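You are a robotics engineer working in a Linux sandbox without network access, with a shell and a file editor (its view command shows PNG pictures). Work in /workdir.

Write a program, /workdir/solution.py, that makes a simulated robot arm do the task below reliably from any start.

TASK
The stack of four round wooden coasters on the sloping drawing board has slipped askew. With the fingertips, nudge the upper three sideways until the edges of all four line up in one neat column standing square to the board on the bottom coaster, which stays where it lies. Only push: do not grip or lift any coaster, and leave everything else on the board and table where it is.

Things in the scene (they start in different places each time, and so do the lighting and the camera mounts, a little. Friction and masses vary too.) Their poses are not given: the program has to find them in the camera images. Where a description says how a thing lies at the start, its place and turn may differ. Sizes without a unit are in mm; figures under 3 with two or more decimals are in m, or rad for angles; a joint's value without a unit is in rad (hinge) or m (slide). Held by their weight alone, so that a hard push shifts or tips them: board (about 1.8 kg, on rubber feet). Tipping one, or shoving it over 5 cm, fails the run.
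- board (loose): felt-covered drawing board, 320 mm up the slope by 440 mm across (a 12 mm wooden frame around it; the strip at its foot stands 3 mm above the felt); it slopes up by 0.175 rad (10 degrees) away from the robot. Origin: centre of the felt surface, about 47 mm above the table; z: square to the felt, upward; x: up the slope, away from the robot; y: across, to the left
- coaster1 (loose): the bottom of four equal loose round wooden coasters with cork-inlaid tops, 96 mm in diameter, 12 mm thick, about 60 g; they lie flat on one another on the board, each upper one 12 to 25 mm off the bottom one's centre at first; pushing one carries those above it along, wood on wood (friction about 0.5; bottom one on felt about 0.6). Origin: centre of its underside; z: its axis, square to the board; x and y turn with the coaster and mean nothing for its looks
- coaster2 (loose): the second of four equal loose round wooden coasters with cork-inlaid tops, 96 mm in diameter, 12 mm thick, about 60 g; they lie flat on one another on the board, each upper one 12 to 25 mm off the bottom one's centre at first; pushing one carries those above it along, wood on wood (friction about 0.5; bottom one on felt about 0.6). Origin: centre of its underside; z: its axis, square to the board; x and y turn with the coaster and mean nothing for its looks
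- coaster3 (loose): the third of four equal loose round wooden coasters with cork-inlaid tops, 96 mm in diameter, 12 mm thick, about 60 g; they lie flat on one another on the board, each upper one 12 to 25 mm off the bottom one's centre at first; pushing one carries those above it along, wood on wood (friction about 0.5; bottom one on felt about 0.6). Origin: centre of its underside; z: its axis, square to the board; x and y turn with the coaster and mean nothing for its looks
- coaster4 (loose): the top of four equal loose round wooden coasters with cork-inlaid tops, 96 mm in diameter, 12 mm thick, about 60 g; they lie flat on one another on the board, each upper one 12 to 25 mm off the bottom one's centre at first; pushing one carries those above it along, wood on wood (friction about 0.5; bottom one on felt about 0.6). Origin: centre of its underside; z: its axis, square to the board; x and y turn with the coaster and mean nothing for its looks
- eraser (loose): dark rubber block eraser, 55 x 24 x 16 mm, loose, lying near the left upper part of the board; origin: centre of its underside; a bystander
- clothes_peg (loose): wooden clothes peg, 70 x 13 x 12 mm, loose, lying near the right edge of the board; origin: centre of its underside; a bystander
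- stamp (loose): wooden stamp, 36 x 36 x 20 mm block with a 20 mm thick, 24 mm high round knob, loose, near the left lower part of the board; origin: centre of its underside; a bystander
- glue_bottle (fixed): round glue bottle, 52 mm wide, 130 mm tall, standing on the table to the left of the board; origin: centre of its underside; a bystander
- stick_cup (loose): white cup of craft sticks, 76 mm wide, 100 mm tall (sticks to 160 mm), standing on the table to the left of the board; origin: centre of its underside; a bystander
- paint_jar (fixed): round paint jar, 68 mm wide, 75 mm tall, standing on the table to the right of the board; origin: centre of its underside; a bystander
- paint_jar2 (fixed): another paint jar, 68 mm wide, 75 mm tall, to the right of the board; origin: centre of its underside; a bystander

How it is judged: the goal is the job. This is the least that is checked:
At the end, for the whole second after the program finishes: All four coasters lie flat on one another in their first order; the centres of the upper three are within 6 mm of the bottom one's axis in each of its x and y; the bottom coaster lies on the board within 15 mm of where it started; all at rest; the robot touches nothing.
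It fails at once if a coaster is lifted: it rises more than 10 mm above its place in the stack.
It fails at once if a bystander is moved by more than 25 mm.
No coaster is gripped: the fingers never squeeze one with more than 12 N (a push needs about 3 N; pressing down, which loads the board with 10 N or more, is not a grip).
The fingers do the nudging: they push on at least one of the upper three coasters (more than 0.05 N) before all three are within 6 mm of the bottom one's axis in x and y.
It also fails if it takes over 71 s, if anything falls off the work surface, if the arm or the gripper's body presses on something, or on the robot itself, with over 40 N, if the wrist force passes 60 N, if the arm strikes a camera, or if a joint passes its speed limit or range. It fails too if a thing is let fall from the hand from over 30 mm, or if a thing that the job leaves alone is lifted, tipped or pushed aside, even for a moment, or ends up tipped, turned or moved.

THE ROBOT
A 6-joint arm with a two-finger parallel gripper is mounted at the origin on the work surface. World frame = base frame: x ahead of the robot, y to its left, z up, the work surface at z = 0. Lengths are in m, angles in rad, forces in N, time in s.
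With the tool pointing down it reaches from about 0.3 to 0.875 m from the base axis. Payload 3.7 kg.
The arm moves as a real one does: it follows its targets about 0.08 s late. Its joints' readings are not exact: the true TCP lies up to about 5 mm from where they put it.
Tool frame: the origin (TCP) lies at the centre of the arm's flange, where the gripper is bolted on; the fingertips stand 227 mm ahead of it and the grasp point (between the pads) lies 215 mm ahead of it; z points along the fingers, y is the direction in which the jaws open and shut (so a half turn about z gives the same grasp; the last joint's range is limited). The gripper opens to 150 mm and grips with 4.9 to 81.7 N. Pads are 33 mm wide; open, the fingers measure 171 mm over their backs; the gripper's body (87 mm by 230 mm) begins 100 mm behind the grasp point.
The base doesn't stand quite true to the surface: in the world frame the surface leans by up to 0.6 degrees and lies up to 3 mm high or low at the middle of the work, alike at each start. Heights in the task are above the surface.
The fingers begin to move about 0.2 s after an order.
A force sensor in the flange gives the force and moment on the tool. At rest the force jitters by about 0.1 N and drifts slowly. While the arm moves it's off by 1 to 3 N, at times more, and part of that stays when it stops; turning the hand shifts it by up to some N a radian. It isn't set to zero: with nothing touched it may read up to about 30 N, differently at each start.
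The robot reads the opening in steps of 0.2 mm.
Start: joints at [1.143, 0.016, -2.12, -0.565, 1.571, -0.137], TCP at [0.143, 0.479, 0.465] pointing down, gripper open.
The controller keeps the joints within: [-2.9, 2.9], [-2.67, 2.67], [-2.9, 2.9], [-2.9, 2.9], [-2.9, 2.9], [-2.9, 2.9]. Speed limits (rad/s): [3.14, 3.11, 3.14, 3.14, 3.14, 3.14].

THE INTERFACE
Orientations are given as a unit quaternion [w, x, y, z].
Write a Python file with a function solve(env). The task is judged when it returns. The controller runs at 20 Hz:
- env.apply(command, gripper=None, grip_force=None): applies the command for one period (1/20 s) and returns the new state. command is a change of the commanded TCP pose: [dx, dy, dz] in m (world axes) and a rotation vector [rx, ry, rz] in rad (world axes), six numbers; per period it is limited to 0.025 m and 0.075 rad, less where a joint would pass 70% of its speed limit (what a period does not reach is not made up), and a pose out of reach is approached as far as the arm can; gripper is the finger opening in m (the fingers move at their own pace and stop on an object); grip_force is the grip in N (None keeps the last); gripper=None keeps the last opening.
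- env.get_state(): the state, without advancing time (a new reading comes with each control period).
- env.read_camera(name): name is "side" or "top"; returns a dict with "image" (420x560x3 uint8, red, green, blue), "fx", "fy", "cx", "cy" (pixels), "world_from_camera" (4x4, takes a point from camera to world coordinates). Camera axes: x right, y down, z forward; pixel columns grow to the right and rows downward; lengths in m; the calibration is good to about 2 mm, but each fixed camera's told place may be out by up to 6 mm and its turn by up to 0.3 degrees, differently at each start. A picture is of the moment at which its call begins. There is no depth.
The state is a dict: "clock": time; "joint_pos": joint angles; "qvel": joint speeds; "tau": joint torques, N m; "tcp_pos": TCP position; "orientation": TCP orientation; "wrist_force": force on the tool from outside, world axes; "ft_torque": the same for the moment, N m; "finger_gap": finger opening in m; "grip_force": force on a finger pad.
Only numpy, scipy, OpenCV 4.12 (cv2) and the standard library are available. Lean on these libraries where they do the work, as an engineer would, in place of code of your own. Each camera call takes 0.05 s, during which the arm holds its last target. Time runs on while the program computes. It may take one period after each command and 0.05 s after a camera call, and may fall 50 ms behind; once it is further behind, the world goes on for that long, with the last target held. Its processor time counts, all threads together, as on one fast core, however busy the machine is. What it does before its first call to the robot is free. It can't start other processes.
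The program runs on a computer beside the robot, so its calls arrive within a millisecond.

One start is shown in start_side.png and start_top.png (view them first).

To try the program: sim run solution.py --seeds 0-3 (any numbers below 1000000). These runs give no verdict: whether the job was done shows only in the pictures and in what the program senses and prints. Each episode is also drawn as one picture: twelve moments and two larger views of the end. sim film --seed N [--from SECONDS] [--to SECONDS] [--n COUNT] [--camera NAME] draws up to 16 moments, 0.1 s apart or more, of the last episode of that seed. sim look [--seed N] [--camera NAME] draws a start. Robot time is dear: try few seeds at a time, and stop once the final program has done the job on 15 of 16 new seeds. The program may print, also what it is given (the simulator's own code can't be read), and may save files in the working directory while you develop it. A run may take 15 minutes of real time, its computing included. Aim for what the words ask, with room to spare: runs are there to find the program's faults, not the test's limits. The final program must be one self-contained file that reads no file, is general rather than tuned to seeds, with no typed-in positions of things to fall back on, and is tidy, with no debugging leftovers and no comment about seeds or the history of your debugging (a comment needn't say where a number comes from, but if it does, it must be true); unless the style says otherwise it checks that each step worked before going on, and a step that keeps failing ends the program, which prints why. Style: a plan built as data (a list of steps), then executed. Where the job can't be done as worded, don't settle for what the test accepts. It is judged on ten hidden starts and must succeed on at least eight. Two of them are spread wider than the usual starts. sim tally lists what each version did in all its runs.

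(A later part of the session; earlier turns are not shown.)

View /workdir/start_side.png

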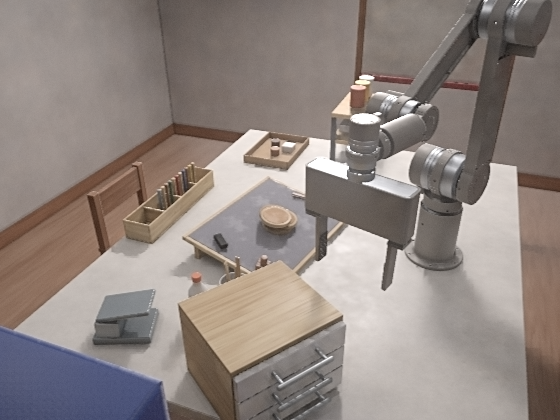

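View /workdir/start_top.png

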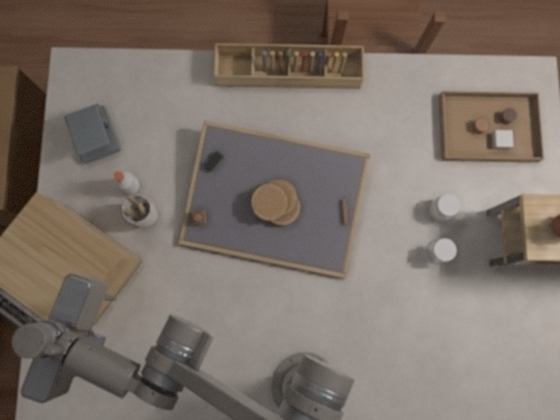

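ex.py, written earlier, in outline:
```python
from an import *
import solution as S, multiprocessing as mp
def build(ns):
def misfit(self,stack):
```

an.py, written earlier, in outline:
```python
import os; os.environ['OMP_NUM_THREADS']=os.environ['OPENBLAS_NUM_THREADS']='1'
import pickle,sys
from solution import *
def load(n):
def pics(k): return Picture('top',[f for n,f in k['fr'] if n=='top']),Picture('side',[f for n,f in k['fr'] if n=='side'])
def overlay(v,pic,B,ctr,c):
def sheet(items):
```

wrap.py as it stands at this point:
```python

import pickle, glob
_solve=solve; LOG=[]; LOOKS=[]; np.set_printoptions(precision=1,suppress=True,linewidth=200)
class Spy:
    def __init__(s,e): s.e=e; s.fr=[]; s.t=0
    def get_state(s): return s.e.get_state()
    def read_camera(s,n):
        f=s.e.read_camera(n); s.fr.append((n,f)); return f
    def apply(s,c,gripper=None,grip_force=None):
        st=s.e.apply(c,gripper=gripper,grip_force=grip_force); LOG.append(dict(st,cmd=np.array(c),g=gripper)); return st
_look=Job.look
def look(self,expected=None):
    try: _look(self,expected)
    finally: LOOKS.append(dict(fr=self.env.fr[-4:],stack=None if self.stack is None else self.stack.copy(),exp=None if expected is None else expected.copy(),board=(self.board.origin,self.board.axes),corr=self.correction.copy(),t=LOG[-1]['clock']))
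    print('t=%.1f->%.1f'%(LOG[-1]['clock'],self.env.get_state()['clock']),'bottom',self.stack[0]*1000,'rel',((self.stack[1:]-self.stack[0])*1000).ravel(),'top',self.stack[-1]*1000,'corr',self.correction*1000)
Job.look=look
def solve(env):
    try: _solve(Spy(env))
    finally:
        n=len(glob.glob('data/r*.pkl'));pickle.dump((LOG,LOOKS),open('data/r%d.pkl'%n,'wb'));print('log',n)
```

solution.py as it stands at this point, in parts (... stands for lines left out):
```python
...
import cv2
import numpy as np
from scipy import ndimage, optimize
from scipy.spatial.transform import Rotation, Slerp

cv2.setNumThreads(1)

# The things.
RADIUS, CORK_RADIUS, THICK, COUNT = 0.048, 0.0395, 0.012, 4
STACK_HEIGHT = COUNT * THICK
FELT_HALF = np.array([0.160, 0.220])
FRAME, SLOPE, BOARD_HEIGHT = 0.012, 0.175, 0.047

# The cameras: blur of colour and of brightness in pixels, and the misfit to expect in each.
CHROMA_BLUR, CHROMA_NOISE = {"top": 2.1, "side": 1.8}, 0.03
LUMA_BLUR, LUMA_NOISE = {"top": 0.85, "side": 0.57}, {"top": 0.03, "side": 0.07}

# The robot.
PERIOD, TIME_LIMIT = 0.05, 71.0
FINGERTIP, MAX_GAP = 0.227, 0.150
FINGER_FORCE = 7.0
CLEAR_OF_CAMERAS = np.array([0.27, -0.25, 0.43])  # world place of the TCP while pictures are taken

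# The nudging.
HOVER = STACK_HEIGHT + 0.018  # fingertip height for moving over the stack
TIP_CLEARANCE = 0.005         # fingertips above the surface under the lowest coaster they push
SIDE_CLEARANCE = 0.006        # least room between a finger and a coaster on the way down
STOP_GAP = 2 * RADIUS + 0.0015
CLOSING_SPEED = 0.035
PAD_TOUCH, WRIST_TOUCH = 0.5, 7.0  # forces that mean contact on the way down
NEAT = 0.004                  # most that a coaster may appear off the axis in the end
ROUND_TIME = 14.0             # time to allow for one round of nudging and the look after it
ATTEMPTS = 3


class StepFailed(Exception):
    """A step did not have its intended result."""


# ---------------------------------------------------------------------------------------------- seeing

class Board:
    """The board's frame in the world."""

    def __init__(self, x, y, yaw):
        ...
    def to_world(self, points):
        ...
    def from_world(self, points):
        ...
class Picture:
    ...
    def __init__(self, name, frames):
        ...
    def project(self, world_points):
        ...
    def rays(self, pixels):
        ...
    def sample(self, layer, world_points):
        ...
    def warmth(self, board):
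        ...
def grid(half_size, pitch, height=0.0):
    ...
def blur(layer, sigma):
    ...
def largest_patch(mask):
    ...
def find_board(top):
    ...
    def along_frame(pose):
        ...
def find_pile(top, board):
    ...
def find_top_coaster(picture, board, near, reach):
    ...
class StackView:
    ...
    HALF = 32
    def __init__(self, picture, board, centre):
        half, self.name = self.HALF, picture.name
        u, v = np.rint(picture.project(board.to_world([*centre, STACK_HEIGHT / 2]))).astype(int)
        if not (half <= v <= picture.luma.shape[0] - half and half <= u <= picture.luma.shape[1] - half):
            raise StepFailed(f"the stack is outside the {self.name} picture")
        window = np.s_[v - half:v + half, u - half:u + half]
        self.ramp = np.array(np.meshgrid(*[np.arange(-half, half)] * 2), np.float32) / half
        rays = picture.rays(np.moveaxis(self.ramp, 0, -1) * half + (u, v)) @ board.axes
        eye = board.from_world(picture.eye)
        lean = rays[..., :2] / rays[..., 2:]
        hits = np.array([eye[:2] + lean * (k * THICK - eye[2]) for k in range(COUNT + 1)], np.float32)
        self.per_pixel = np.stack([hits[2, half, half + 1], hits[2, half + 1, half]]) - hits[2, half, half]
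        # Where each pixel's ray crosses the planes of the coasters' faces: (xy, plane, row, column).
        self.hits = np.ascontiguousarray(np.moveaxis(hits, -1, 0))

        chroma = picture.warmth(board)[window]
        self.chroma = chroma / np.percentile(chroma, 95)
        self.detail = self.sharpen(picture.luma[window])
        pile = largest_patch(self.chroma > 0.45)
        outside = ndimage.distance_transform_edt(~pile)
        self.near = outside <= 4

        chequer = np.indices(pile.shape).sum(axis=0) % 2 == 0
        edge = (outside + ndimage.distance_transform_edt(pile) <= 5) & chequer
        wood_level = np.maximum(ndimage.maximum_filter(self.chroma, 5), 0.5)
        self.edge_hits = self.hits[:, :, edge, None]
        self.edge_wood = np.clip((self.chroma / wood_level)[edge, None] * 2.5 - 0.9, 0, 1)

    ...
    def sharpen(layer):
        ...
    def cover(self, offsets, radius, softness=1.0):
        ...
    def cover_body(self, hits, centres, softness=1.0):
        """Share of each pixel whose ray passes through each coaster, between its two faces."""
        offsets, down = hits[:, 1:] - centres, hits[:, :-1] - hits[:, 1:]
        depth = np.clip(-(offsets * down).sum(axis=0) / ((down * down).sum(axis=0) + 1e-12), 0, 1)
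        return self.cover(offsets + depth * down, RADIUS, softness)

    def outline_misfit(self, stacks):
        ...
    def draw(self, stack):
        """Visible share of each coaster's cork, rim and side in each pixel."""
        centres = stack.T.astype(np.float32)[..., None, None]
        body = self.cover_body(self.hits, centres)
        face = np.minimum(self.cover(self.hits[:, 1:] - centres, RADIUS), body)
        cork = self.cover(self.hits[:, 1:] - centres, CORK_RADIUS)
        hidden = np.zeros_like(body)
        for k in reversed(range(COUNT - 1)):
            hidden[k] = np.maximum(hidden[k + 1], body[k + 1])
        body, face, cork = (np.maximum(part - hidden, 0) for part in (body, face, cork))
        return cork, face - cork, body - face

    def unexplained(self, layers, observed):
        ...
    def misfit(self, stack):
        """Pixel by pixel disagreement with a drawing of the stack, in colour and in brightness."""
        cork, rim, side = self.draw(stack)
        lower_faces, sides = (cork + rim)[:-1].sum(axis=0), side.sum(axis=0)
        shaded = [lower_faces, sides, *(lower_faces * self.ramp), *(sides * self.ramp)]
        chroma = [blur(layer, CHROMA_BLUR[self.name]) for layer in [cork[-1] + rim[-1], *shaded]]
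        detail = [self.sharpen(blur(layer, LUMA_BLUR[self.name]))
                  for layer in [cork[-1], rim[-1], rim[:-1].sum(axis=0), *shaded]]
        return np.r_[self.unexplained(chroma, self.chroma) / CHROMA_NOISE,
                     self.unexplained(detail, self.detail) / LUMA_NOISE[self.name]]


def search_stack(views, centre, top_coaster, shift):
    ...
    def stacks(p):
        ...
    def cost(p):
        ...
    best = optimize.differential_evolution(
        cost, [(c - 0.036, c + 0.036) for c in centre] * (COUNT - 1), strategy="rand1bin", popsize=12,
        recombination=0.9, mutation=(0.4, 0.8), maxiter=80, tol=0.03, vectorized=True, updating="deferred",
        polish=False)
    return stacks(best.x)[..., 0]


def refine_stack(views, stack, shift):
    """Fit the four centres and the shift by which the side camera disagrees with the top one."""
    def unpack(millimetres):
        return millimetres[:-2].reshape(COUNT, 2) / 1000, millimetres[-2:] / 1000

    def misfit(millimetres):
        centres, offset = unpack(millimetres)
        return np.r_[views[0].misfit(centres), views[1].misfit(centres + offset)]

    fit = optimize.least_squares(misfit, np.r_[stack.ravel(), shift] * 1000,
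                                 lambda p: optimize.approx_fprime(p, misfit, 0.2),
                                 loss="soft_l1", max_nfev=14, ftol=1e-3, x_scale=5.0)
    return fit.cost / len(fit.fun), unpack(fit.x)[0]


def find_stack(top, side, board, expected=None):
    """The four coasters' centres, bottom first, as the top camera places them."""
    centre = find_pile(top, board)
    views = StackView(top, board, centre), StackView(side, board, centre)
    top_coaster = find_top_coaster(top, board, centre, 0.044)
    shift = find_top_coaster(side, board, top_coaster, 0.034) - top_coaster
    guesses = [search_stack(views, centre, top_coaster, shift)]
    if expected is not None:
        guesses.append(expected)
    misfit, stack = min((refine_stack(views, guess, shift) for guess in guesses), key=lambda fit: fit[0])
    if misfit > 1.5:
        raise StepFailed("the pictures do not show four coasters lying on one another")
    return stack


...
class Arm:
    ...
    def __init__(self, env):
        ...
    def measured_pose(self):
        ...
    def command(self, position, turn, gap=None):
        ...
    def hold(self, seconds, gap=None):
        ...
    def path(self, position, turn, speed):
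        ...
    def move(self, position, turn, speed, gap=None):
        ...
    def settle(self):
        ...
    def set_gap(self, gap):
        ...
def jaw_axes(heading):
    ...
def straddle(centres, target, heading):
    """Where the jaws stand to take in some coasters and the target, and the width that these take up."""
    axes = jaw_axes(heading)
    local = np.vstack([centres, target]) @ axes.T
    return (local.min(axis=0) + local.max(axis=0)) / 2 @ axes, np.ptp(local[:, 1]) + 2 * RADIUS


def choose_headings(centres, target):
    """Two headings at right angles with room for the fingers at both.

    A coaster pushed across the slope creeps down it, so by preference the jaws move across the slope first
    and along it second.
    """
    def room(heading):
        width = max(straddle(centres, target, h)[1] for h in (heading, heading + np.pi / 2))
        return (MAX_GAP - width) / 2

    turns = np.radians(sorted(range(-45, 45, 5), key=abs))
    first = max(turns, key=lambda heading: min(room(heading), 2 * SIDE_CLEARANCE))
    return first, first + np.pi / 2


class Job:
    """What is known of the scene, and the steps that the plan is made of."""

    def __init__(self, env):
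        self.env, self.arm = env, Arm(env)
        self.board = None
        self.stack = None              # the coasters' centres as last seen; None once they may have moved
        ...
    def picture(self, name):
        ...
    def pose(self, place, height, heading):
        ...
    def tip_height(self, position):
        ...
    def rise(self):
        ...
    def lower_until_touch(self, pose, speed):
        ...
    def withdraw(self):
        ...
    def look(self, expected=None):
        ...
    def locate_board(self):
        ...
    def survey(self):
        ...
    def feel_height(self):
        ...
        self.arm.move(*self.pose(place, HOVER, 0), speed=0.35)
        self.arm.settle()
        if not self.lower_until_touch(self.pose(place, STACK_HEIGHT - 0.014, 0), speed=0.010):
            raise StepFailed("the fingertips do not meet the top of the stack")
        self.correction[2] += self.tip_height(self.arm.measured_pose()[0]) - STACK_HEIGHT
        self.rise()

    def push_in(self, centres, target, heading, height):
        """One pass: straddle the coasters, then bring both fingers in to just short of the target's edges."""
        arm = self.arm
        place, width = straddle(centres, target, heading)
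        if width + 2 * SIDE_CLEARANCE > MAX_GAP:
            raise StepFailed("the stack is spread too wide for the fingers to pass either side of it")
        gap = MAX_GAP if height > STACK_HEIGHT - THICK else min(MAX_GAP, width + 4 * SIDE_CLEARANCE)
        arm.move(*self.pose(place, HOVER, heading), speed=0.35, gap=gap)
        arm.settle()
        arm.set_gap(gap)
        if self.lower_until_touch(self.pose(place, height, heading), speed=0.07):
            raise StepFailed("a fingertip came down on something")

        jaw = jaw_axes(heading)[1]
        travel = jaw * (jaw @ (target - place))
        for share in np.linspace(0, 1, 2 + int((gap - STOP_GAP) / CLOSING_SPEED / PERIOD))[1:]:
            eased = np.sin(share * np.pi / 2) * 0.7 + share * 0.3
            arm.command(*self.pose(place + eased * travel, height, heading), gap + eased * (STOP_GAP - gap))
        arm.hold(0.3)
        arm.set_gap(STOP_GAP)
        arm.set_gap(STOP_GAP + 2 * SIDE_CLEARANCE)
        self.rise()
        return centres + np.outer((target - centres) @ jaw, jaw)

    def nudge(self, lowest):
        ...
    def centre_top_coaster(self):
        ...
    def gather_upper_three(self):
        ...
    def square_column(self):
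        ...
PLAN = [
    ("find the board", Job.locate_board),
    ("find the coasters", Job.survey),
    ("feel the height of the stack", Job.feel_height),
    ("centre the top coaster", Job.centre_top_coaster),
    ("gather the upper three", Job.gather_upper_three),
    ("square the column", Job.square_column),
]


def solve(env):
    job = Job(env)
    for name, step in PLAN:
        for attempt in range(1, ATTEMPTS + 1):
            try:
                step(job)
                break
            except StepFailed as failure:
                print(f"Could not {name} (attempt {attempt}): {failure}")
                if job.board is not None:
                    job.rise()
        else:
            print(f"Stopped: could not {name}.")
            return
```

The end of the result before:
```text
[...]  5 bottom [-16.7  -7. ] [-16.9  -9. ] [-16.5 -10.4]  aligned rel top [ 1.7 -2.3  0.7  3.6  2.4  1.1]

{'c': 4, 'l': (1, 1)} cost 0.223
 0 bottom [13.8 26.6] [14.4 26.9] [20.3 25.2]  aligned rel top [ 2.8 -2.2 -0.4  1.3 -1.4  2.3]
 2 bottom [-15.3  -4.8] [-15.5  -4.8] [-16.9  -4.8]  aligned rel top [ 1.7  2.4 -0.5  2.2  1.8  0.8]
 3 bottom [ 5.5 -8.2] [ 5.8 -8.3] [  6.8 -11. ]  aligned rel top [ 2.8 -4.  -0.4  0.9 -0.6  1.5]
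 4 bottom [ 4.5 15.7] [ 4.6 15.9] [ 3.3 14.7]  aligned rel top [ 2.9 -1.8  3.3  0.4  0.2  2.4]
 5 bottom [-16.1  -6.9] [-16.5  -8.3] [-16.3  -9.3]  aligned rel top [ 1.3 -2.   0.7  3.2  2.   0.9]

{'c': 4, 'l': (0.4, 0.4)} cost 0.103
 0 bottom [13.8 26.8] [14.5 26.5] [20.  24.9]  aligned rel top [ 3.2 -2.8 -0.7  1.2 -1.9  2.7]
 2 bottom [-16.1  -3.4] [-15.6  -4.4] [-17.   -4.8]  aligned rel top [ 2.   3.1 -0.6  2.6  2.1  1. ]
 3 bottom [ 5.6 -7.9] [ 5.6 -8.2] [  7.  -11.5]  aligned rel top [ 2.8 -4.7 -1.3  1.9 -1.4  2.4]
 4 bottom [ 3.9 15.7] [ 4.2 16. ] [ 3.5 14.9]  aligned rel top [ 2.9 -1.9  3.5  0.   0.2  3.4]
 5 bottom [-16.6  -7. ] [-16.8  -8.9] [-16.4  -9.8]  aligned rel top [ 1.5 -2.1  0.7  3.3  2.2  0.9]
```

```bash
cd /workdir; cat > ex2.py <<'E'
from ex import *
import ex
D=build([0,2,3,4,5]);A=[d for d in D if d[1]==3]
O.update(c=1,l=(1,1))
def setp(p):
    O['b']=dict(top=p[0],side=p[1]);S.RADIUS=p[2]/1000;S.CORK_RADIUS=p[3]/1000
def f(p):
    setp(p);r=[]
    for j,(n,i,V,st,sh) in enumerate(A):
        q=p[6+4*j:10+4*j]/1000;c=np.tile(q[:2],(4,1))+np.outer(np.arange(3,-1,-1)/3,p[4:6]/1000)
        r+=[V[0].misfit(c),V[1].misfit(c+q[2:])]
    return np.concatenate(r)
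p=np.r_[2.1,1.8,48,39.5,0,0,np.concatenate([np.r_[d[3][-1],d[4]]*1000 for d in A])]
r=optimize.least_squares(f,p,lambda p:optimize.approx_fprime(p,f,.05),loss='soft_l1',max_nfev=20);p=r.x
print(np.round(p[:6],2).tolist(),r.cost/len(r.fun));setp(p)
rows=[]
for j,(n,i,V,st,sh) in enumerate(A):
    L,K,B=load(n);t,s=pics(K[3]);q=p[6+4*j:10+4*j]/1000;c=np.tile(q[:2],(4,1));ctr=find_pile(t,B)
    rows.append(np.hstack([overlay(V[0],t,B,ctr,c),overlay(V[1],s,B,ctr,c+q[2:])]))
cv2.imwrite('pics/z.png',np.vstack(rows))
ex.D=D;print(run(dict(O)))
E
python3 ex2.py
```

View /workdir/pics/z.png

```text
[2.33, 1.84, 48.67, 40.24, 1.87, 0.14] 0.20759548883970277
{'c': 1, 'l': (1, 1), 'b': {'top': np.float64(2.3345362905899796), 'side': np.float64(1.8395453031879474)}} cost 0.242
 0 bottom [13.2 26.1] [13.  28.3] [18.9 27.3]  aligned rel top [ 2.7 -0.7  1.3 -1.8  2.   0.9]
 2 bottom [-17.8  -6. ] [-16.4  -5.5] [-16.8  -6.2]  aligned rel top [1.3 1.2 0.7 0.5 1.  0.7]
 3 bottom [  3.5 -11.6] [  3.2 -11.7] [  6.6 -11.1]  aligned rel top [ 2.8 -4.1  0.8  0.2  0.3 -0.1]
 4 bottom [ 3.8 13.7] [ 4.4 13.8] [ 4.8 13.4]  aligned rel top [ 1.8 -2.9  2.9 -1.5  2.  -2.8]
 5 bottom [-16.6 -10.8] [-17.2 -11.5] [-16.1 -12.9]  aligned rel top [ 1.5 -3.   0.6  2.7  0.7  0.7]
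```

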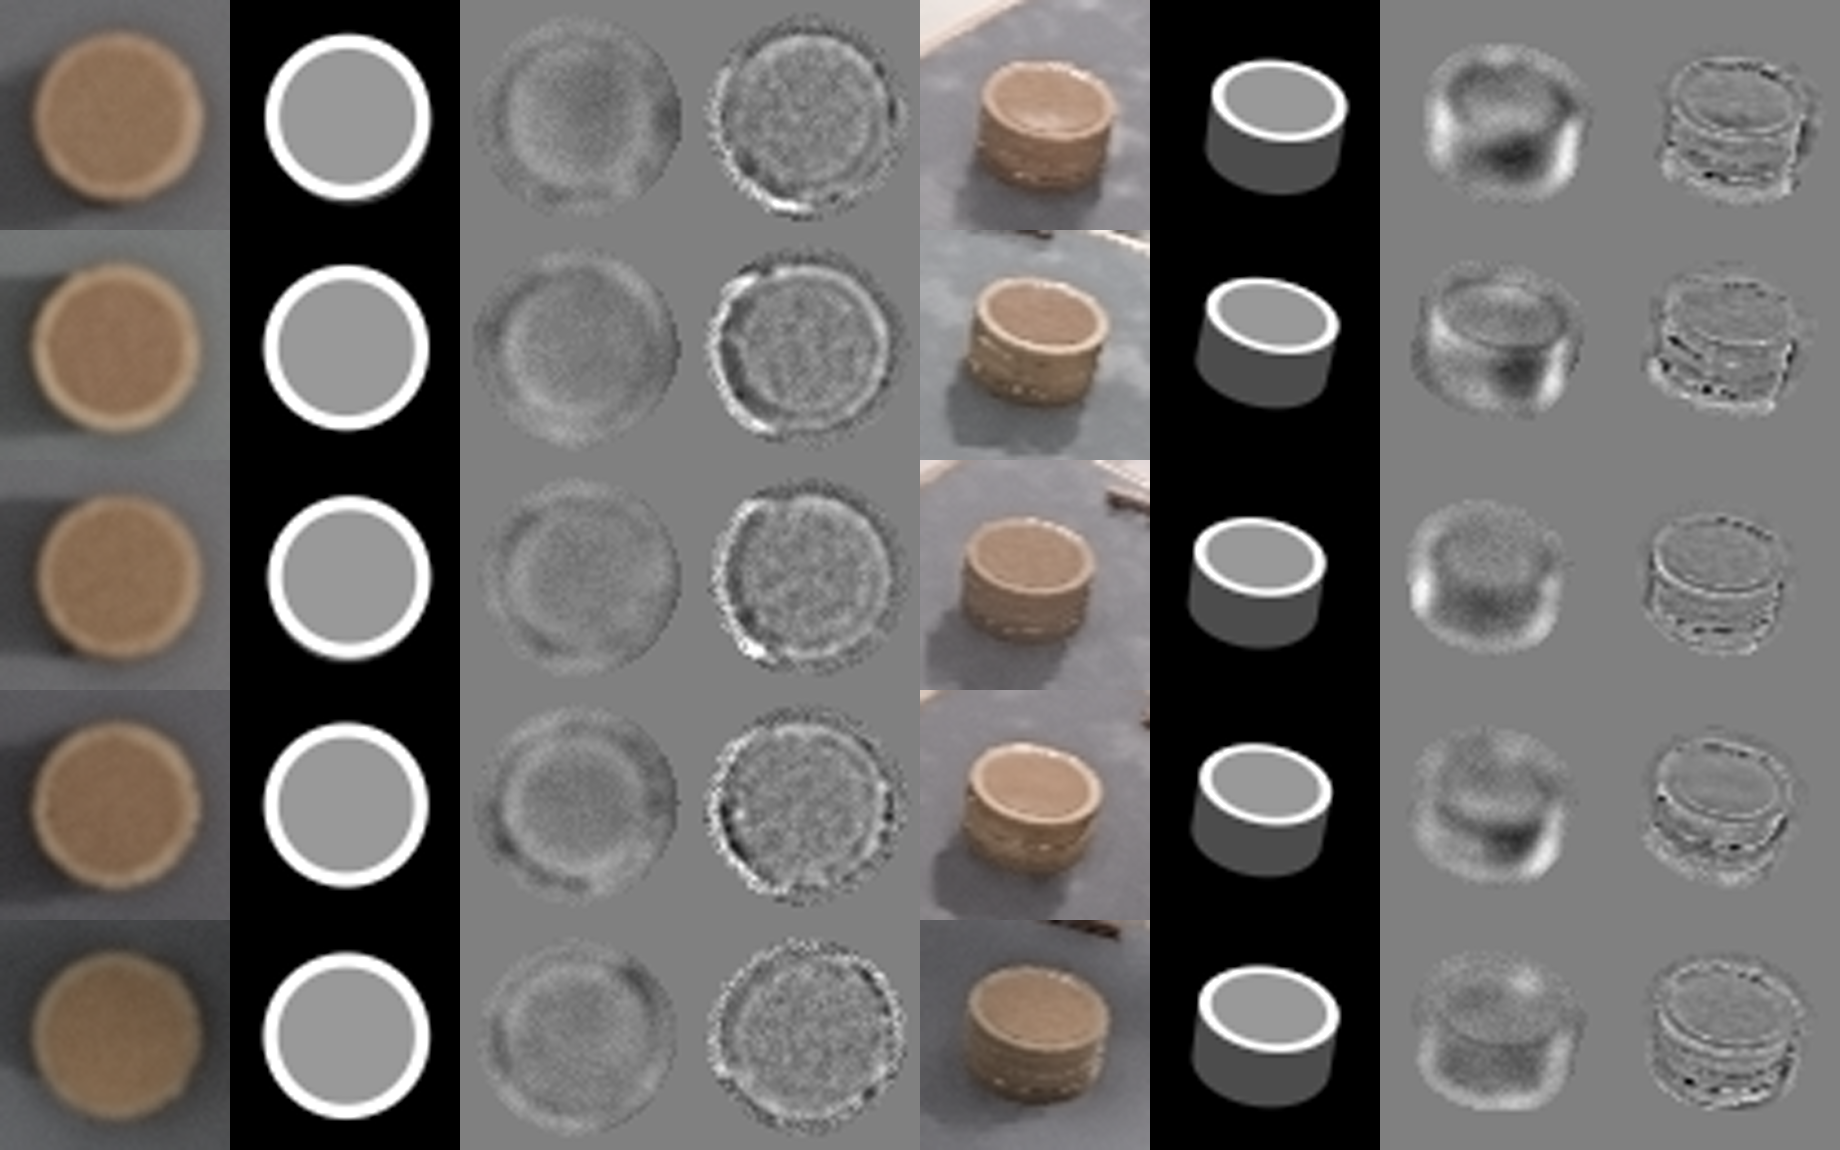

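```bash
cd /workdir; cat > ex3.py <<'E'
from ex import *
import ex
def misfit(self,stack):
    S.RADIUS=O['R'][self.name=='side']/1000;S.CORK_RADIUS=.040
    cork,rim,side=self.draw(stack);lf=(cork+rim)[:-1].sum(0);sd=side.sum(0);L=self.L
    shaded=[lf,sd,*(lf*self.ramp),*(sd*self.ramp)];lr=rim[:-1].sum(0);top=cork[-1]+rim[-1]
    lay=[cork[-1],rim[-1],top*L,lf,lf*L,sd,sd*L]
    if O['limb']>0: lay.append(sd*self.ramp[0]**2)
    if O['limb']>1: lay.append(sd*self.ramp[0])
    ch=[blur(l,dict(top=2.3,side=1.85)[self.name]) for l in lay]
    r=self.unexplained(ch,self.chroma)/0.03
    de=[self.sharpen(blur(l,LUMA_BLUR[self.name])) for l in [cork[-1],rim[-1],lr,*shaded]]
    return np.r_[r,self.unexplained(de,self.detail)/LUMA_NOISE[self.name]*O['w']]
StackView.misfit=misfit
ex.D=build([0,2,3,4,5])
for o in mp.Pool(4).map(run,[dict(R=R,limb=l,w=w) for R in((48.7,48),(48.7,47.5)) for l in(0,1,2) for w in(1,1.5)]):print(o)
E
python3 ex3.py
```

```text
{'R': (48.7, 48), 'limb': 0, 'w': 1} cost 0.229
 0 bottom [13.1 26.6] [12.9 28.2] [18.6 27.6]  aligned rel top [ 1.3 -0.8  1.6  0.8  0.4  0.3]
 2 bottom [-17.6  -5. ] [-16.1  -5.3] [-16.7  -5.7]  aligned rel top [0.9 1.2 0.7 0.5 0.7 0.6]
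 3 bottom [  3.5 -11.4] [  2.6 -11.4] [  5.8 -10.3]  aligned rel top [ 1.  -1.7 -4.   6.4 -4.   6.8]
 4 bottom [ 4.2 14.4] [ 4.8 14.3] [ 4.8 14.2]  aligned rel top [ 1.7 -2.3  2.6 -0.8  1.7 -2.3]
 5 bottom [-16.7 -10.5] [-17.2 -10.5] [-16.8 -11.9]  aligned rel top [ 0.8 -1.8  0.2  2.5  0.6  0.7]

{'R': (48.7, 48), 'limb': 0, 'w': 1.5} cost 0.348
 0 bottom [13.2 26.3] [12.9 28.2] [18.5 26.7]  aligned rel top [ 1.4 -0.9  1.6  0.8  0.5  0.3]
 2 bottom [-17.5  -4.9] [-16.1  -5.4] [-16.6  -5.6]  aligned rel top [1.2 1.5 1.  0.7 0.9 0.6]
 3 bottom [  3.7 -11.2] [  4.2 -11. ] [  5.5 -10.7]  aligned rel top [ 0.9 -1.3 -2.9  5.4 -4.7  8.7]
 4 bottom [ 4.3 14.4] [ 4.8 14.2] [ 4.6 14.1]  aligned rel top [ 1.8 -2.3  2.7 -0.9  1.9 -2.4]
 5 bottom [-16.6 -10.4] [-17.  -10.2] [-16.8 -11.4]  aligned rel top [ 0.8 -1.7  0.3  2.4  0.6  0.5]

{'R': (48.7, 48), 'limb': 1, 'w': 1} cost 0.221
 0 bottom [13.  26.8] [12.  28.4] [18.1 26.9]  aligned rel top [ 1.8 -0.3  2.  -1.7  0.8  1.3]
 2 bottom [-16.8  -4.7] [-15.7  -5.2] [-16.5  -5.4]  aligned rel top [1.  1.6 0.9 0.7 0.9 0.8]
 3 bottom [ 5.  -9.9] [  4.8 -10.4] [  4.9 -10.6]  aligned rel top [ 1.5 -0.8 -0.3 -0.4  0.2  0. ]
 4 bottom [ 4.7 14.6] [ 5.4 14.7] [ 4.7 14.4]  aligned rel top [ 1.9 -1.4  0.4  1.9  1.9 -2.4]
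 5 bottom [-15.9  -9.8] [-16.8 -10.2] [-16.8 -11.7]  aligned rel top [ 0.9 -1.2 -0.5  3.4  0.6  1. ]

{'R': (48.7, 48), 'limb': 1, 'w': 1.5} cost 0.342
 0 bottom [13.2 26. ] [12.1 28.9] [18. 27.]  aligned rel top [ 1.6 -1.   0.8  1.   0.4  0.5]
 2 bottom [-16.9  -4.7] [-15.7  -5.3] [-16.5  -4.8]  aligned rel top [1.2 1.3 1.  0.4 0.8 1. ]
 3 bottom [ 5.  -9.7] [  5.1 -10.4] [  4.6 -10.5]  aligned rel top [ 1.5 -1.4 -4.3  9.5 -1.1  1. ]
 4 bottom [ 4.8 14.6] [ 5.5 14.6] [ 5.1 14.9]  aligned rel top [ 2.2 -1.4  2.4 -2.8  2.3 -3.1]
 5 bottom [-15.8  -9.6] [-16.6  -9.9] [-16.8 -11.2]  aligned rel top [ 0.8 -1.4  0.3  2.5  0.7  0.8]

{'R': (48.7, 48), 'limb': 2, 'w': 1} cost 0.218
 0 bottom [13.2 26.4] [12.4 28.6] [18.9 27.2]  aligned rel top [ 2.3 -1.1  3.9 -1.5 -0.3 -0.1]
 2 bottom [-15.8  -3.5] [-15.3  -5. ] [-16.4  -5. ]  aligned rel top [1.2 1.8 1.3 0.7 1.1 0.8]
 3 bottom [ 5.3 -9.9] [  4.9 -10.3] [ 5.2 -9.9]  aligned rel top [ 1.4 -1.1  0.1 -0.7  0.1 -0. ]
 4 bottom [ 5.1 15.1] [ 5.7 15.3] [ 4.  14.8]  aligned rel top [ 1.9 -1.4  1.4 -1.  -0.2  1.2]
 5 bottom [-15.9  -9.8] [-17.  -10.3] [-17.4 -10.5]  aligned rel top [ 0.7 -1.2  0.2  2.5  0.6  0.9]

{'R': (48.7, 48), 'limb': 2, 'w': 1.5} cost 0.339
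 0 bottom [13.1 26.7] [12.4 29. ] [18.8 27.4]  aligned rel top [ 2.7 -1.  -0.2  0.6  0.8  1.2]
 2 bottom [-15.7  -3.5] [-15.3  -5.2] [-16.4  -4.1]  aligned rel top [0.9 1.3 1.2 0.3 0.4 1.1]
 3 bottom [ 5.3 -9.9] [  5.1 -10.4] [ 4.4 -9.2]  aligned rel top [ 1.4 -1.4 -4.8  8.8 -1.1  1.6]
 4 bottom [ 5.2 15. ] [ 5.7 15.2] [ 4.5 14.5]  aligned rel top [ 2.5 -2.2  2.1 -2.  -0.1  1.2]
 5 bottom [-15.8  -9.5] [-16.7 -10. ] [-17.5 -10. ]  aligned rel top [ 0.6 -1.2  0.3  2.5  0.6  1. ]

{'R': (48.7, 47.5), 'limb': 0, 'w': 1} cost 0.229
 0 bottom [13.4 25.9] [12.7 28.2] [18.3 27.6]  aligned rel top [ 1.2 -0.7  1.7  1.   0.3  0.3]
 2 bottom [-17.3  -4.2] [-16.   -5.1] [-16.6  -5.5]  aligned rel top [1.  1.8 0.7 0.8 0.9 1.1]
 3 bottom [  3.5 -10.8] [  3.8 -10.8] [ 4.3 -9.3]  aligned rel top [ 1.1 -0.2 -0.8 -1.6  0.4  0.2]
 4 bottom [ 4.4 14.8] [ 5.  14.8] [ 4.2 13.6]  aligned rel top [ 2.4 -2.7  1.  -1.5  1.9 -1.5]
 5 bottom [-16.4  -9.9] [-17.3  -9.8] [-17.5 -10.8]  aligned rel top [ 0.7 -0.8 -0.2  2.9  0.7  1.1]

{'R': (48.7, 47.5), 'limb': 0, 'w': 1.5} cost 0.351
 0 bottom [13.4 25.9] [13.  28.1] [17.8 27.6]  aligned rel top [ 1.3 -0.8  1.6  1.   0.4  0.3]
 2 bottom [-17.2  -4.3] [-16.   -5.3] [-16.6  -5.4]  aligned rel top [1.2 1.6 0.7 0.6 0.9 1.3]
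 3 bottom [  3.7 -10.7] [  4.3 -10.8] [ 4.3 -9.3]  aligned rel top [ 0.7  0.5 -1.3 -0.3  0.2  0.4]
 4 bottom [ 4.6 14.7] [ 5.2 14.6] [ 4.9 15.2]  aligned rel top [ 2.3 -1.3  2.2 -4.4  3.2 -1.2]
 5 bottom [-16.4 -10. ] [-17.1  -9.6] [-17.5 -10.2]  aligned rel top [ 0.5 -1.1  0.3  2.5  0.6  0.9]

{'R': (48.7, 47.5), 'limb': 1, 'w': 1} cost 0.225
 0 bottom [13.  26.9] [12.  28.5] [17.6 28.1]  aligned rel top [ 1.   0.5  1.3 -1.1  0.9  1.6]
 2 bottom [-16.9  -4.3] [-15.8  -5.1] [-16.6  -5.3]  aligned rel top [0.9 1.8 0.8 0.8 0.9 1. ]
 3 bottom [ 4.7 -9.9] [  4.7 -10.3] [ 4.3 -9.3]  aligned rel top [ 0.9 -0.1 -1.2 -0.7  0.2  0.3]
 4 bottom [ 4.6 15. ] [ 5.3 15. ] [ 4.6 14.8]  aligned rel top [ 1.2 -0.8  3.5 -2.6  2.2 -3.4]
 5 bottom [-15.9  -9.4] [-16.9  -9.6] [-17.3 -10.8]  aligned rel top [ 0.7 -0.6 -0.4  3.   0.7  1. ]

{'R': (48.7, 47.5), 'limb': 1, 'w': 1.5} cost 0.346
 0 bottom [13.1 26.5] [12.  28.8] [17.9 27.9]  aligned rel top [ 1.3 -0.7  0.6  1.5  0.5  1.2]
 2 bottom [-16.8  -4.4] [-15.8  -5.2] [-16.5  -4.8]  aligned rel top [1.  1.3 0.8 0.5 0.6 1.2]
 3 bottom [ 4.8 -9.7] [  5.2 -10.1] [ 4.3 -9.3]  aligned rel top [ 1.  -0.4 -5.   8.7  0.5  0.5]
 4 bottom [ 4.9 14.9] [ 5.4 14.9] [ 4.4 13.7]  aligned rel top [ 1.3 -0.6  3.5 -2.6  2.2 -3.2]
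 5 bottom [-15.8  -9.4] [-16.8  -9.4] [-17.5 -10. ]  aligned rel top [ 0.7 -0.7  0.   2.8  0.6  1. ]

{'R': (48.7, 47.5), 'limb': 2, 'w': 1} cost 0.219
 0 bottom [13.3 26.1] [12.3 28.4] [18.6 27.7]  aligned rel top [ 2.3 -0.5 -0.2  0.6  0.8  1.5]
 2 bottom [-16.   -2.9] [-15.3  -4.9] [-16.4  -4.5]  aligned rel top [ 0.9  1.8 -0.1  1.5 -0.1  0.6]
 3 bottom [ 5.3 -9.6] [  4.9 -10.3] [ 4.2 -9.4]  aligned rel top [ 0.7 -0.5  0.9 -3.4  0.3  0. ]
 4 bottom [ 4.9 15.3] [ 5.7 15.5] [ 4.6 14.9]  aligned rel top [ 1.7 -0.8  1.4 -0.9 -0.1  1.2]
 5 bottom [-15.8  -9.3] [-16.9  -9.5] [-17.8  -9.4]  aligned rel top [ 0.8 -0.5 -0.   2.9  0.7  1.1]

{'R': (48.7, 47.5), 'limb': 2, 'w': 1.5} cost 0.338
 0 bottom [13.3 26.2] [12.5 28.9] [17.9 28.5]  aligned rel top [ 2.7 -0.8 -6.3 10.2 -0.1  0.5]
 2 bottom [-15.9  -3. ] [-15.4  -5.1] [-16.4  -3.3]  aligned rel top [1.4 1.8 1.3 0.4 0.4 1.4]
 3 bottom [ 5.3 -9.4] [  5.1 -10.2] [ 3.3 -8.1]  aligned rel top [ 0.5  0.1 -5.   8.7  0.2  1. ]
 4 bottom [ 5.1 15.2] [ 5.8 15.4] [ 3.9 14.6]  aligned rel top [ 2.  -1.4  1.5 -1.  -0.1  1.1]
 5 bottom [-15.7  -9.3] [-16.7  -9.4] [-17.7  -8.5]  aligned rel top [ 0.6 -0.8  0.2  2.6  0.6  0.9]
```

```bash
cd /workdir; python3 - <<'E'
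s=open('solution.py').read()
def rep(a,b):
    global s
    assert s.count(a)==1,a
    s=s.replace(a,b)
rep("0.048, 0.0395, 0.012, 4","0.048, 0.040, 0.012, 4")
rep('''# The cameras: blur of colour and of brightness in pixels, and the misfit to expect in each.
CHROMA_BLUR, CHROMA_NOISE = {"top": 2.1, "side": 1.8}, 0.03
''','''# The cameras: a coaster's apparent radius, the blur of colour and of brightness in pixels, and the misfit
# to expect in each.
SEEN_RADIUS = {"top": 0.0486, "side": 0.0477}
CHROMA_BLUR, CHROMA_NOISE = {"top": 2.3, "side": 1.85}, 0.03
''')
rep('''"side": 0.07}
''','''"side": 0.07}
PRIOR_WEIGHT = 4.0  # misfit per millimetre between a coaster and the place where it is expected
''')
rep("half, self.name = self.HALF, picture.name","half, self.name, self.radius = self.HALF, picture.name, SEEN_RADIUS[picture.name]")
rep("offsets + depth * down, RADIUS, softness","offsets + depth * down, self.radius, softness")
rep("centres, RADIUS), body)","centres, self.radius), body)")
rep("        self.detail = self.sharpen","        self.light = picture.image[window].mean(axis=-1) / 100\n        self.detail = self.sharpen")
rep('''        shaded = [lower_faces, sides, *(lower_faces * self.ramp), *(sides * self.ramp)]
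        chroma = [blur(layer, CHROMA_BLUR[self.name]) for layer in [cork[-1] + rim[-1], *shaded]]
        detail = [self.sharpen(blur(layer, LUMA_BLUR[self.name]))
                  for layer in [cork[-1], rim[-1], rim[:-1].sum(axis=0), *shaded]]
''','''        parts = [cork[-1], rim[-1], lower_faces, sides]
        # Wood's colour is stronger where it is well lit, and weaker where a side turns away from the camera.
        lit = [layer * self.light for layer in (cork[-1] + rim[-1], lower_faces, sides)]
        turning = [sides * self.ramp[0], sides * self.ramp[0] ** 2]
        shading = [rim[:-1].sum(axis=0), *(lower_faces * self.ramp), *(sides * self.ramp)]
        chroma = [blur(layer, CHROMA_BLUR[self.name]) for layer in parts + lit + turning]
        detail = [self.sharpen(blur(layer, LUMA_BLUR[self.name])) for layer in parts + shading]
''')
rep("def refine_stack(views, stack, shift):","def refine_stack(views, stack, shift, expected):")
rep('''        return np.r_[views[0].misfit(centres), views[1].misfit(centres + offset)]
''','''        prior = [] if expected is None else (centres - expected).ravel() * 1000 * PRIOR_WEIGHT
        return np.r_[views[0].misfit(centres), views[1].misfit(centres + offset), prior]
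''')
rep('''    guesses = [search_stack(views, centre, top_coaster, shift)]
    if expected is not None:
        guesses.append(expected)
    misfit, stack = min((refine_stack(views, guess, shift) for guess in guesses), key=lambda fit: fit[0])
    if misfit > 1.5:''','''    guesses = [search_stack(views, centre, top_coaster, shift) for _ in range(2)]
    if expected is not None:
        guesses.append(np.vstack([expected[:-1], top_coaster]))
    misfit, stack = min((refine_stack(views, guess, shift, expected) for guess in guesses), key=lambda fit: fit[0])
    if misfit > 0.8:''')
rep('''SIDE_CLEARANCE = 0.006        # least room between a finger and a coaster on the way down
''','''GOOD_ROOM, LEAST_ROOM = 0.012, 0.006  # between a finger and a coaster on the way down
''')
rep("PAD_TOUCH, WRIST_TOUCH = 0.5, 7.0","PAD_TOUCH, WRIST_TOUCH = 0.15, 7.0")
rep("ROUND_TIME = 14.0 ","ROUND_TIME = 18.0 ")
rep("NEAT = 0.004 ","NEAT = 0.0045")
a=s.index("def choose_headings");b=s.index("class Job:")
s=s[:a]+'''def widest_heading(centres, target):
    return max(HEADINGS, key=lambda heading: straddle(centres, target, heading)[1])


def entry_heading(centres, target, wanted):
    """The heading nearest to the wanted one at which the open fingers come down well clear of the coasters."""
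    def room(heading):
        return (MAX_GAP - straddle(centres, target, heading)[1]) / 2

    best = max(sorted(HEADINGS, key=lambda h: abs(h - wanted)), key=lambda h: min(room(h), GOOD_ROOM))
    if room(best) < LEAST_ROOM:
        raise StepFailed("the stack is spread too wide for the fingers to pass either side of it")
    return best


'''+s[b:]
rep("ATTEMPTS = 3\n",'''ATTEMPTS = 3

# Turns of the hand about the board's normal. A coaster pushed across the slope creeps down it, so the jaws
# work across the slope first and along it last.
HEADINGS = np.radians(np.arange(-90, 91, 5))
ACROSS_THEN_ALONG = (0.0, np.pi / 2)
''')
a=s.index("    def push_in(");b=s.index("PLAN = [")
s=s[:a]+'''    def close_in(self, place, target, height, heading):
        """From about a place, bring both fingers in to just short of the edges of a coaster on the target."""
        jaw = jaw_axes(heading)[1]
        travel = jaw * (jaw @ (target - place))
        gap = self.arm.state["finger_gap"]
        for share in np.linspace(0, 1, 2 + int((gap - STOP_GAP) / CLOSING_SPEED / PERIOD))[1:]:
            eased = 0.7 * np.sin(share * np.pi / 2) + 0.3 * share
            self.arm.command(*self.pose(place + eased * travel, height, heading), gap + eased * (STOP_GAP - gap))
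        self.arm.hold(0.3)
        self.arm.set_gap(STOP_GAP)

    def nudge(self, lowest, target, headings, room):
        """Push the coasters from `lowest` up onto a target, one pass at each heading, then look at them.

        Pushed coasters also roll along the pads and swing those above them, so the fingers come down only
        once, while the last look still holds. Between passes they open by `room` and circle the stack.
        """
        arm, height = self.arm, lowest * THICK + TIP_CLEARANCE
        if arm.state["clock"] > TIME_LIMIT - ROUND_TIME:
            raise StepFailed("there is no time left for another round of nudging")
        expected, self.stack = self.stack, None
        centres = expected[lowest:]

        def opening():
            return min(MAX_GAP, straddle(centres, target, widest_heading(centres, target))[1] + 2 * room)

        entry = entry_heading(centres, target, headings[0])
        place = straddle(centres, target, entry)[0]
        arm.move(*self.pose(place, HOVER, entry), speed=0.35, gap=opening())
        arm.settle()
        arm.set_gap(opening())
        if self.lower_until_touch(self.pose(place, height, entry), speed=0.055):
            raise StepFailed("a fingertip came down on something")

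        for heading in headings:
            place, jaw = straddle(centres, target, heading)[0], jaw_axes(heading)[1]
            arm.move(*self.pose(place, height, heading), speed=0.05)
            self.close_in(place, target, height, heading)
            centres += np.outer((target - centres) @ jaw, jaw)
            arm.set_gap(opening())
        self.look(expected)

    def seen_stack(self):
        if self.stack is None:
            self.look()
        return self.stack.copy()

    def centre_top_coaster(self):
        """Move the top coaster to a place known to the arm, and see where the camera puts that place."""
        target = self.seen_stack()[:-1].mean(axis=0)
        self.nudge(COUNT - 1, target, ACROSS_THEN_ALONG, room=0.027)
        miss = target - self.stack[-1]
        if np.linalg.norm(miss) > 0.022:
            raise StepFailed("the top coaster did not end up between the fingers")
        self.correction[:2] += miss

    def gather_upper_three(self):
        """Take out the widest spread first, with the fingertips kept above the bottom coaster."""
        stack = self.seen_stack()
        widest = widest_heading(stack[1:], stack[0])
        self.nudge(1, stack[0], (widest, widest - np.copysign(np.pi / 2, widest), widest), room=0.018)
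        if np.linalg.norm(self.stack[1:] - stack[0], axis=1).max() > 0.012:
            raise StepFailed("the upper three coasters did not come together")

    def square_column(self):
        """Reach down beside the bottom coaster too, so that the flat pads leave no edge standing out."""
        self.nudge(0, self.seen_stack()[0], ACROSS_THEN_ALONG, room=0.009)
        offsets = np.linalg.norm(self.stack[1:] - self.stack[0], axis=1)
        report = f"the upper coasters appear {np.round(offsets * 1000, 1)} mm off the bottom one's axis"
        if offsets.max() > NEAT:
            raise StepFailed(report)
        print("Done:", report)

    def back_off(self):
        """Open the fingers a little and lift them clear of the stack."""
        if self.board is not None:
            self.arm.hold(0.5, min(MAX_GAP, self.arm.state["finger_gap"] + 2 * LEAST_ROOM))
            self.rise()


'''+s[b:]
rep('''                if job.board is not None:
                    job.rise()
''','''                job.back_off()
''')
open('solution.py','w').write(s)
w=open('wrap.py').read()
w=w.replace("def solve(env):","""_ref=refine_stack; FITS=[]
def refine_stack(*a):
    r=_ref(*a); FITS.append(r[0]); return r
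def solve(env):""").replace("print('log',n)","print('log',n,'fits',np.round(FITS,2).tolist())")
open('wrap.py','w').write(w)
E
cat > con.py <<'E'
from an import *
for n in sys.argv[1:]:
  L,K,B=load(n);print(n,'contacts')
  on=False
  for l in L:
    R=Rotation.from_quat(np.roll(l['orientation'],-1));p=B.from_world(l['tcp_pos']+R.apply([0,0,.227]));y=R.apply([0,1,0])@B.axes
    if l['grip_force']>0.02 and not on: on=True;m=0;print('  t %.1f'%l['clock'],p*1000,'jaw',y*10,'gap %.1f'%(l['finger_gap']*1000),'turning' if abs(l['qvel'][5])>.1 else '',end='')
    if on: m=max(m,l['grip_force'])
    if on and l['grip_force']==0: on=False;print(' -> %.1f max %.2f'%(l['clock'],m))
E
cat solution.py wrap.py > dev.py; sim run dev.py --seeds 0-1; sim run dev.py --seeds 6-7; python3 con.py 6 7 8 9
```

```text
seed 0: ran (50.73 s, 4.47 s of it while the program computed)
  peaks (forces smoothed over 0.04 s; joint_speed as a share of its limit): {'wrist_N': 8.62, 'joint_speed': 0.43}
  printed:
    t=2.9->3.9 bottom [13.3 26.1] rel [ -9.3  20.7 -13.4  12.2  -3.9 -10.8] top [ 9.3 15.3] corr [0. 0. 0.]
    t=19.3->20.6 bottom [13.1 28.9] rel [ -9.6  18.2 -13.7  10.5  -0.1   7.8] top [13.  36.7] corr [0.  0.  2.2]
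    t=36.1->37.6 bottom [12.3 28.8] rel [ 0.4 -1.5  0.7 -0.7 -0.9  1.3] top [11.4 30.1] corr [-7.3  0.3  2.2]
    t=48.1->49.4 bottom [12.7 28.1] rel [ 0.2  0.3 -1.   2.2 -0.2  1.8] top [12.5 29.8] corr [-7.3  0.3  2.2]
    Done: the upper coasters appear [0.3 2.4 1.8] mm off the bottom one's axis
    log 7 fits [0.23, 0.23, 0.21, 0.21, 0.21, 0.18, 0.18, 0.18, 0.17, 0.17, 0.17]
seed 1: ran (39.33 s, 1.58 s of it while the program computed)
  peaks (forces smoothed over 0.04 s; joint_speed as a share of its limit): {'wrist_N': 8.89, 'joint_speed': 0.43}
  printed:
    t=2.9->3.9 bottom [-8.  -6.5] rel [  9.  -18.3   7.7  18.4 -18.5   9.3] top [-26.5   2.8] corr [0. 0. 0.]
    t=19.3->20.2 bottom [-7.9 -5.5] rel [  8.7 -19.2   7.   17.3   4.9   8.5] top [-2.9  3. ] corr [0.  0.  1.1]
    Could not gather the upper three (attempt 1): no stack of coasters is seen on the board
    Could not gather the upper three (attempt 2): no stack of coasters is seen on the board
    Could not gather the upper three (attempt 3): no stack of coasters is seen on the board
    Stopped: could not gather the upper three.
    log 6 fits [0.24, 0.24, 0.35, 0.35, 0.26]
seed 0 drawn, picture: /workdir/pics/film_16_0.png
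seed 1 drawn, picture: /workdir/pics/film_16_1.png
2 run
seed 6: ran (45.81 s, 3.76 s of it while the program computed)
  peaks (forces smoothed over 0.04 s; joint_speed as a share of its limit): {'wrist_N': 14.86, 'joint_speed': 0.53}
  printed:
    t=2.9->4.5 bottom [17.1 10.8] rel [  2.8 -21.7  14.2  19.1 -15.   13.3] top [ 2.1 24.1] corr [0. 0. 0.]
    t=19.2->20.8 bottom [21.  -6.4] rel [-2.4 10.3 -1.2 -3.6  9.8 36. ] top [30.8 29.5] corr [0.  0.  0.4]
    Could not gather the upper three (attempt 1): a fingertip came down on something
    t=26.8->27.9 bottom [ 11.9 -12.1] rel [ 8.  19.4  2.7 -1.   2.9 76.8] top [14.9 64.7] corr [ -8.  -19.6   0.4]
    Could not gather the upper three (attempt 2): no stack of coasters is seen on the board
    Could not gather the upper three (attempt 3): no stack of coasters is seen on the board
    Stopped: could not gather the upper three.
    log 8 fits [0.17, 0.19, 0.32, 0.32, 0.4, 0.63, 0.64]
seed 7: ran (51.5 s, 5.05 s of it while the program computed)
  peaks (forces smoothed over 0.04 s; joint_speed as a share of its limit): {'wrist_N': 11.63, 'joint_speed': 0.54}
  printed:
    t=2.9->4.2 bottom [-7.4 23.2] rel [ -9.1  20.6 -13.2  -9.1  -1.7 -11.1] top [-9.1 12. ] corr [0. 0. 0.]
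    t=19.7->21.1 bottom [-7.9 25.3] rel [ -8.6  18.8 -12.5 -11.4  -4.6  -1.7] top [-12.4  23.6] corr [0.  0.  1.4]
    t=36.7->38.3 bottom [-8.5 25.5] rel [ 0.1 -0.3  0.4 -0.8 -0.6  1.1] top [-9.1 26.6] corr [-2.4  3.4  1.4]
    t=48.8->50.2 bottom [-8.4 25.1] rel [-0.4  0.5  0.1 -0.6 -0.8  1.6] top [-9.2 26.7] corr [-2.4  3.4  1.4]
    Done: the upper coasters appear [0.6 0.6 1.8] mm off the bottom one's axis
    log 9 fits [0.26, 0.26, 0.24, 0.24, 0.24, 0.2, 0.2, 0.19, 0.19, 0.18, 0.19]
seed 6 drawn, picture: /workdir/pics/film_18_6.png
seed 7 drawn, picture: /workdir/pics/film_18_7.png
2 run
6 contacts
  t 7.9 [-7.9 -4.  49.1] jaw [  0. -10.   0.] gap 4.1  -> 8.1 max 4.56
  t 15.4 [-8.1 -6.2 42.7] jaw [10. -0.  0.] gap 129.9  -> 16.8 max 0.16
  t 24.8 [ -2.4 -15.6  18.8] jaw [  0.9 -10.    0. ] gap 134.5  -> 26.3 max 0.31
  t 27.5 [ -2.7 -14.5  18.6] jaw [-5.9 -8.1 -0. ] gap 140.5 turning -> 28.1 max 0.18
  t 29.6 [ -7.  -15.2  19. ] jaw [-10.   -0.9  -0. ] gap 99.3  -> 29.9 max 0.22
7 contacts
  t 7.9 [ 7.1 32.1 50.2] jaw [  0. -10.   0.] gap 4.1  -> 8.1 max 4.36
  t 11.5 [ 8.3 32.4 44.5] jaw [ -0. -10.  -0.] gap 127.6  -> 12.8 max 0.07
  t 15.4 [ 6.5 37.5 43.4] jaw [10. -0. -0.] gap 127.6  -> 16.8 max 0.11
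  t 25.1 [ 3.  32.7 19.9] jaw [ 5.  -8.7 -0. ] gap 125.5  -> 26.4 max 0.35
  t 28.7 [ 5.5 28.5 20. ] jaw [-8.7 -5.  -0. ] gap 134.2  -> 30.1 max 0.52
  t 32.8 [ 6.4 29.7 19.9] jaw [ 5.  -8.7  0. ] gap 105.7  -> 33.5 max 0.28
  t 45.2 [ 5.2 29.7  7.9] jaw [10.  0.  0.] gap 98.6  -> 45.6 max 0.48
8 contacts
  t 8.2 [18.4 13.6 48.4] jaw [  0. -10.   0.] gap 4.1  -> 8.4 max 7.49
  t 11.9 [13.  12.9 42. ] jaw [ -0. -10.   0.] gap 125.5  -> 13.2 max 0.06
  t 24.2 [ 17.6 -10.1  35.5] jaw [-8.7 -5.   0. ] gap 149.9  -> 25.3 max 0.43
  t 31.1 [ 5.8  5.7 17.8] jaw [-8.4 -5.4  0. ] gap 149.9 turning -> 31.2 max 0.09
  t 31.2 [ 6.3  5.7 17.9] jaw [-7.6 -6.4  0. ] gap 149.9 turning -> 31.5 max 0.03
  t 31.6 [ 7.4  5.8 18.1] jaw [-4.1 -9.1  0. ] gap 149.9 turning -> 31.8 max 0.05
  t 32.9 [  8.5 -20.2  18. ] jaw [ -0. -10.   0.] gap 119.1  -> 34.0 max 0.10
  t 35.8 [  8.6 -31.9  18.4] jaw [-10.   -0.6  -0. ] gap 140.0 turning -> 38.4 max 1.11
9 contacts
  t 8.3 [-12.7  23.7  49.4] jaw [  0. -10.   0.] gap 4.1  -> 8.6 max 6.00
  t 12.2 [-11.2  25.4  43.5] jaw [ -0. -10.   0.] gap 115.4  -> 13.3 max 0.10
  t 16.6 [-14.5  27.5  43. ] jaw [10.  0.  0.] gap 103.0  -> 17.2 max 0.17
  t 25.6 [-15.4  30.6  18.9] jaw [ -0.9 -10.    0. ] gap 127.6  -> 26.9 max 0.51
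  t 29.1 [-14.3  29.5  19.1] jaw [10.  -0.9  0. ] gap 137.7  -> 30.7 max 0.39
  t 33.6 [-9.6 28.7 19.1] jaw [ -0.9 -10.    0. ] gap 99.3  -> 34.1 max 0.31
  t 43.0 [-10.4  29.    7. ] jaw [ -0. -10.   0.] gap 97.7  -> 43.4 max 0.12
```

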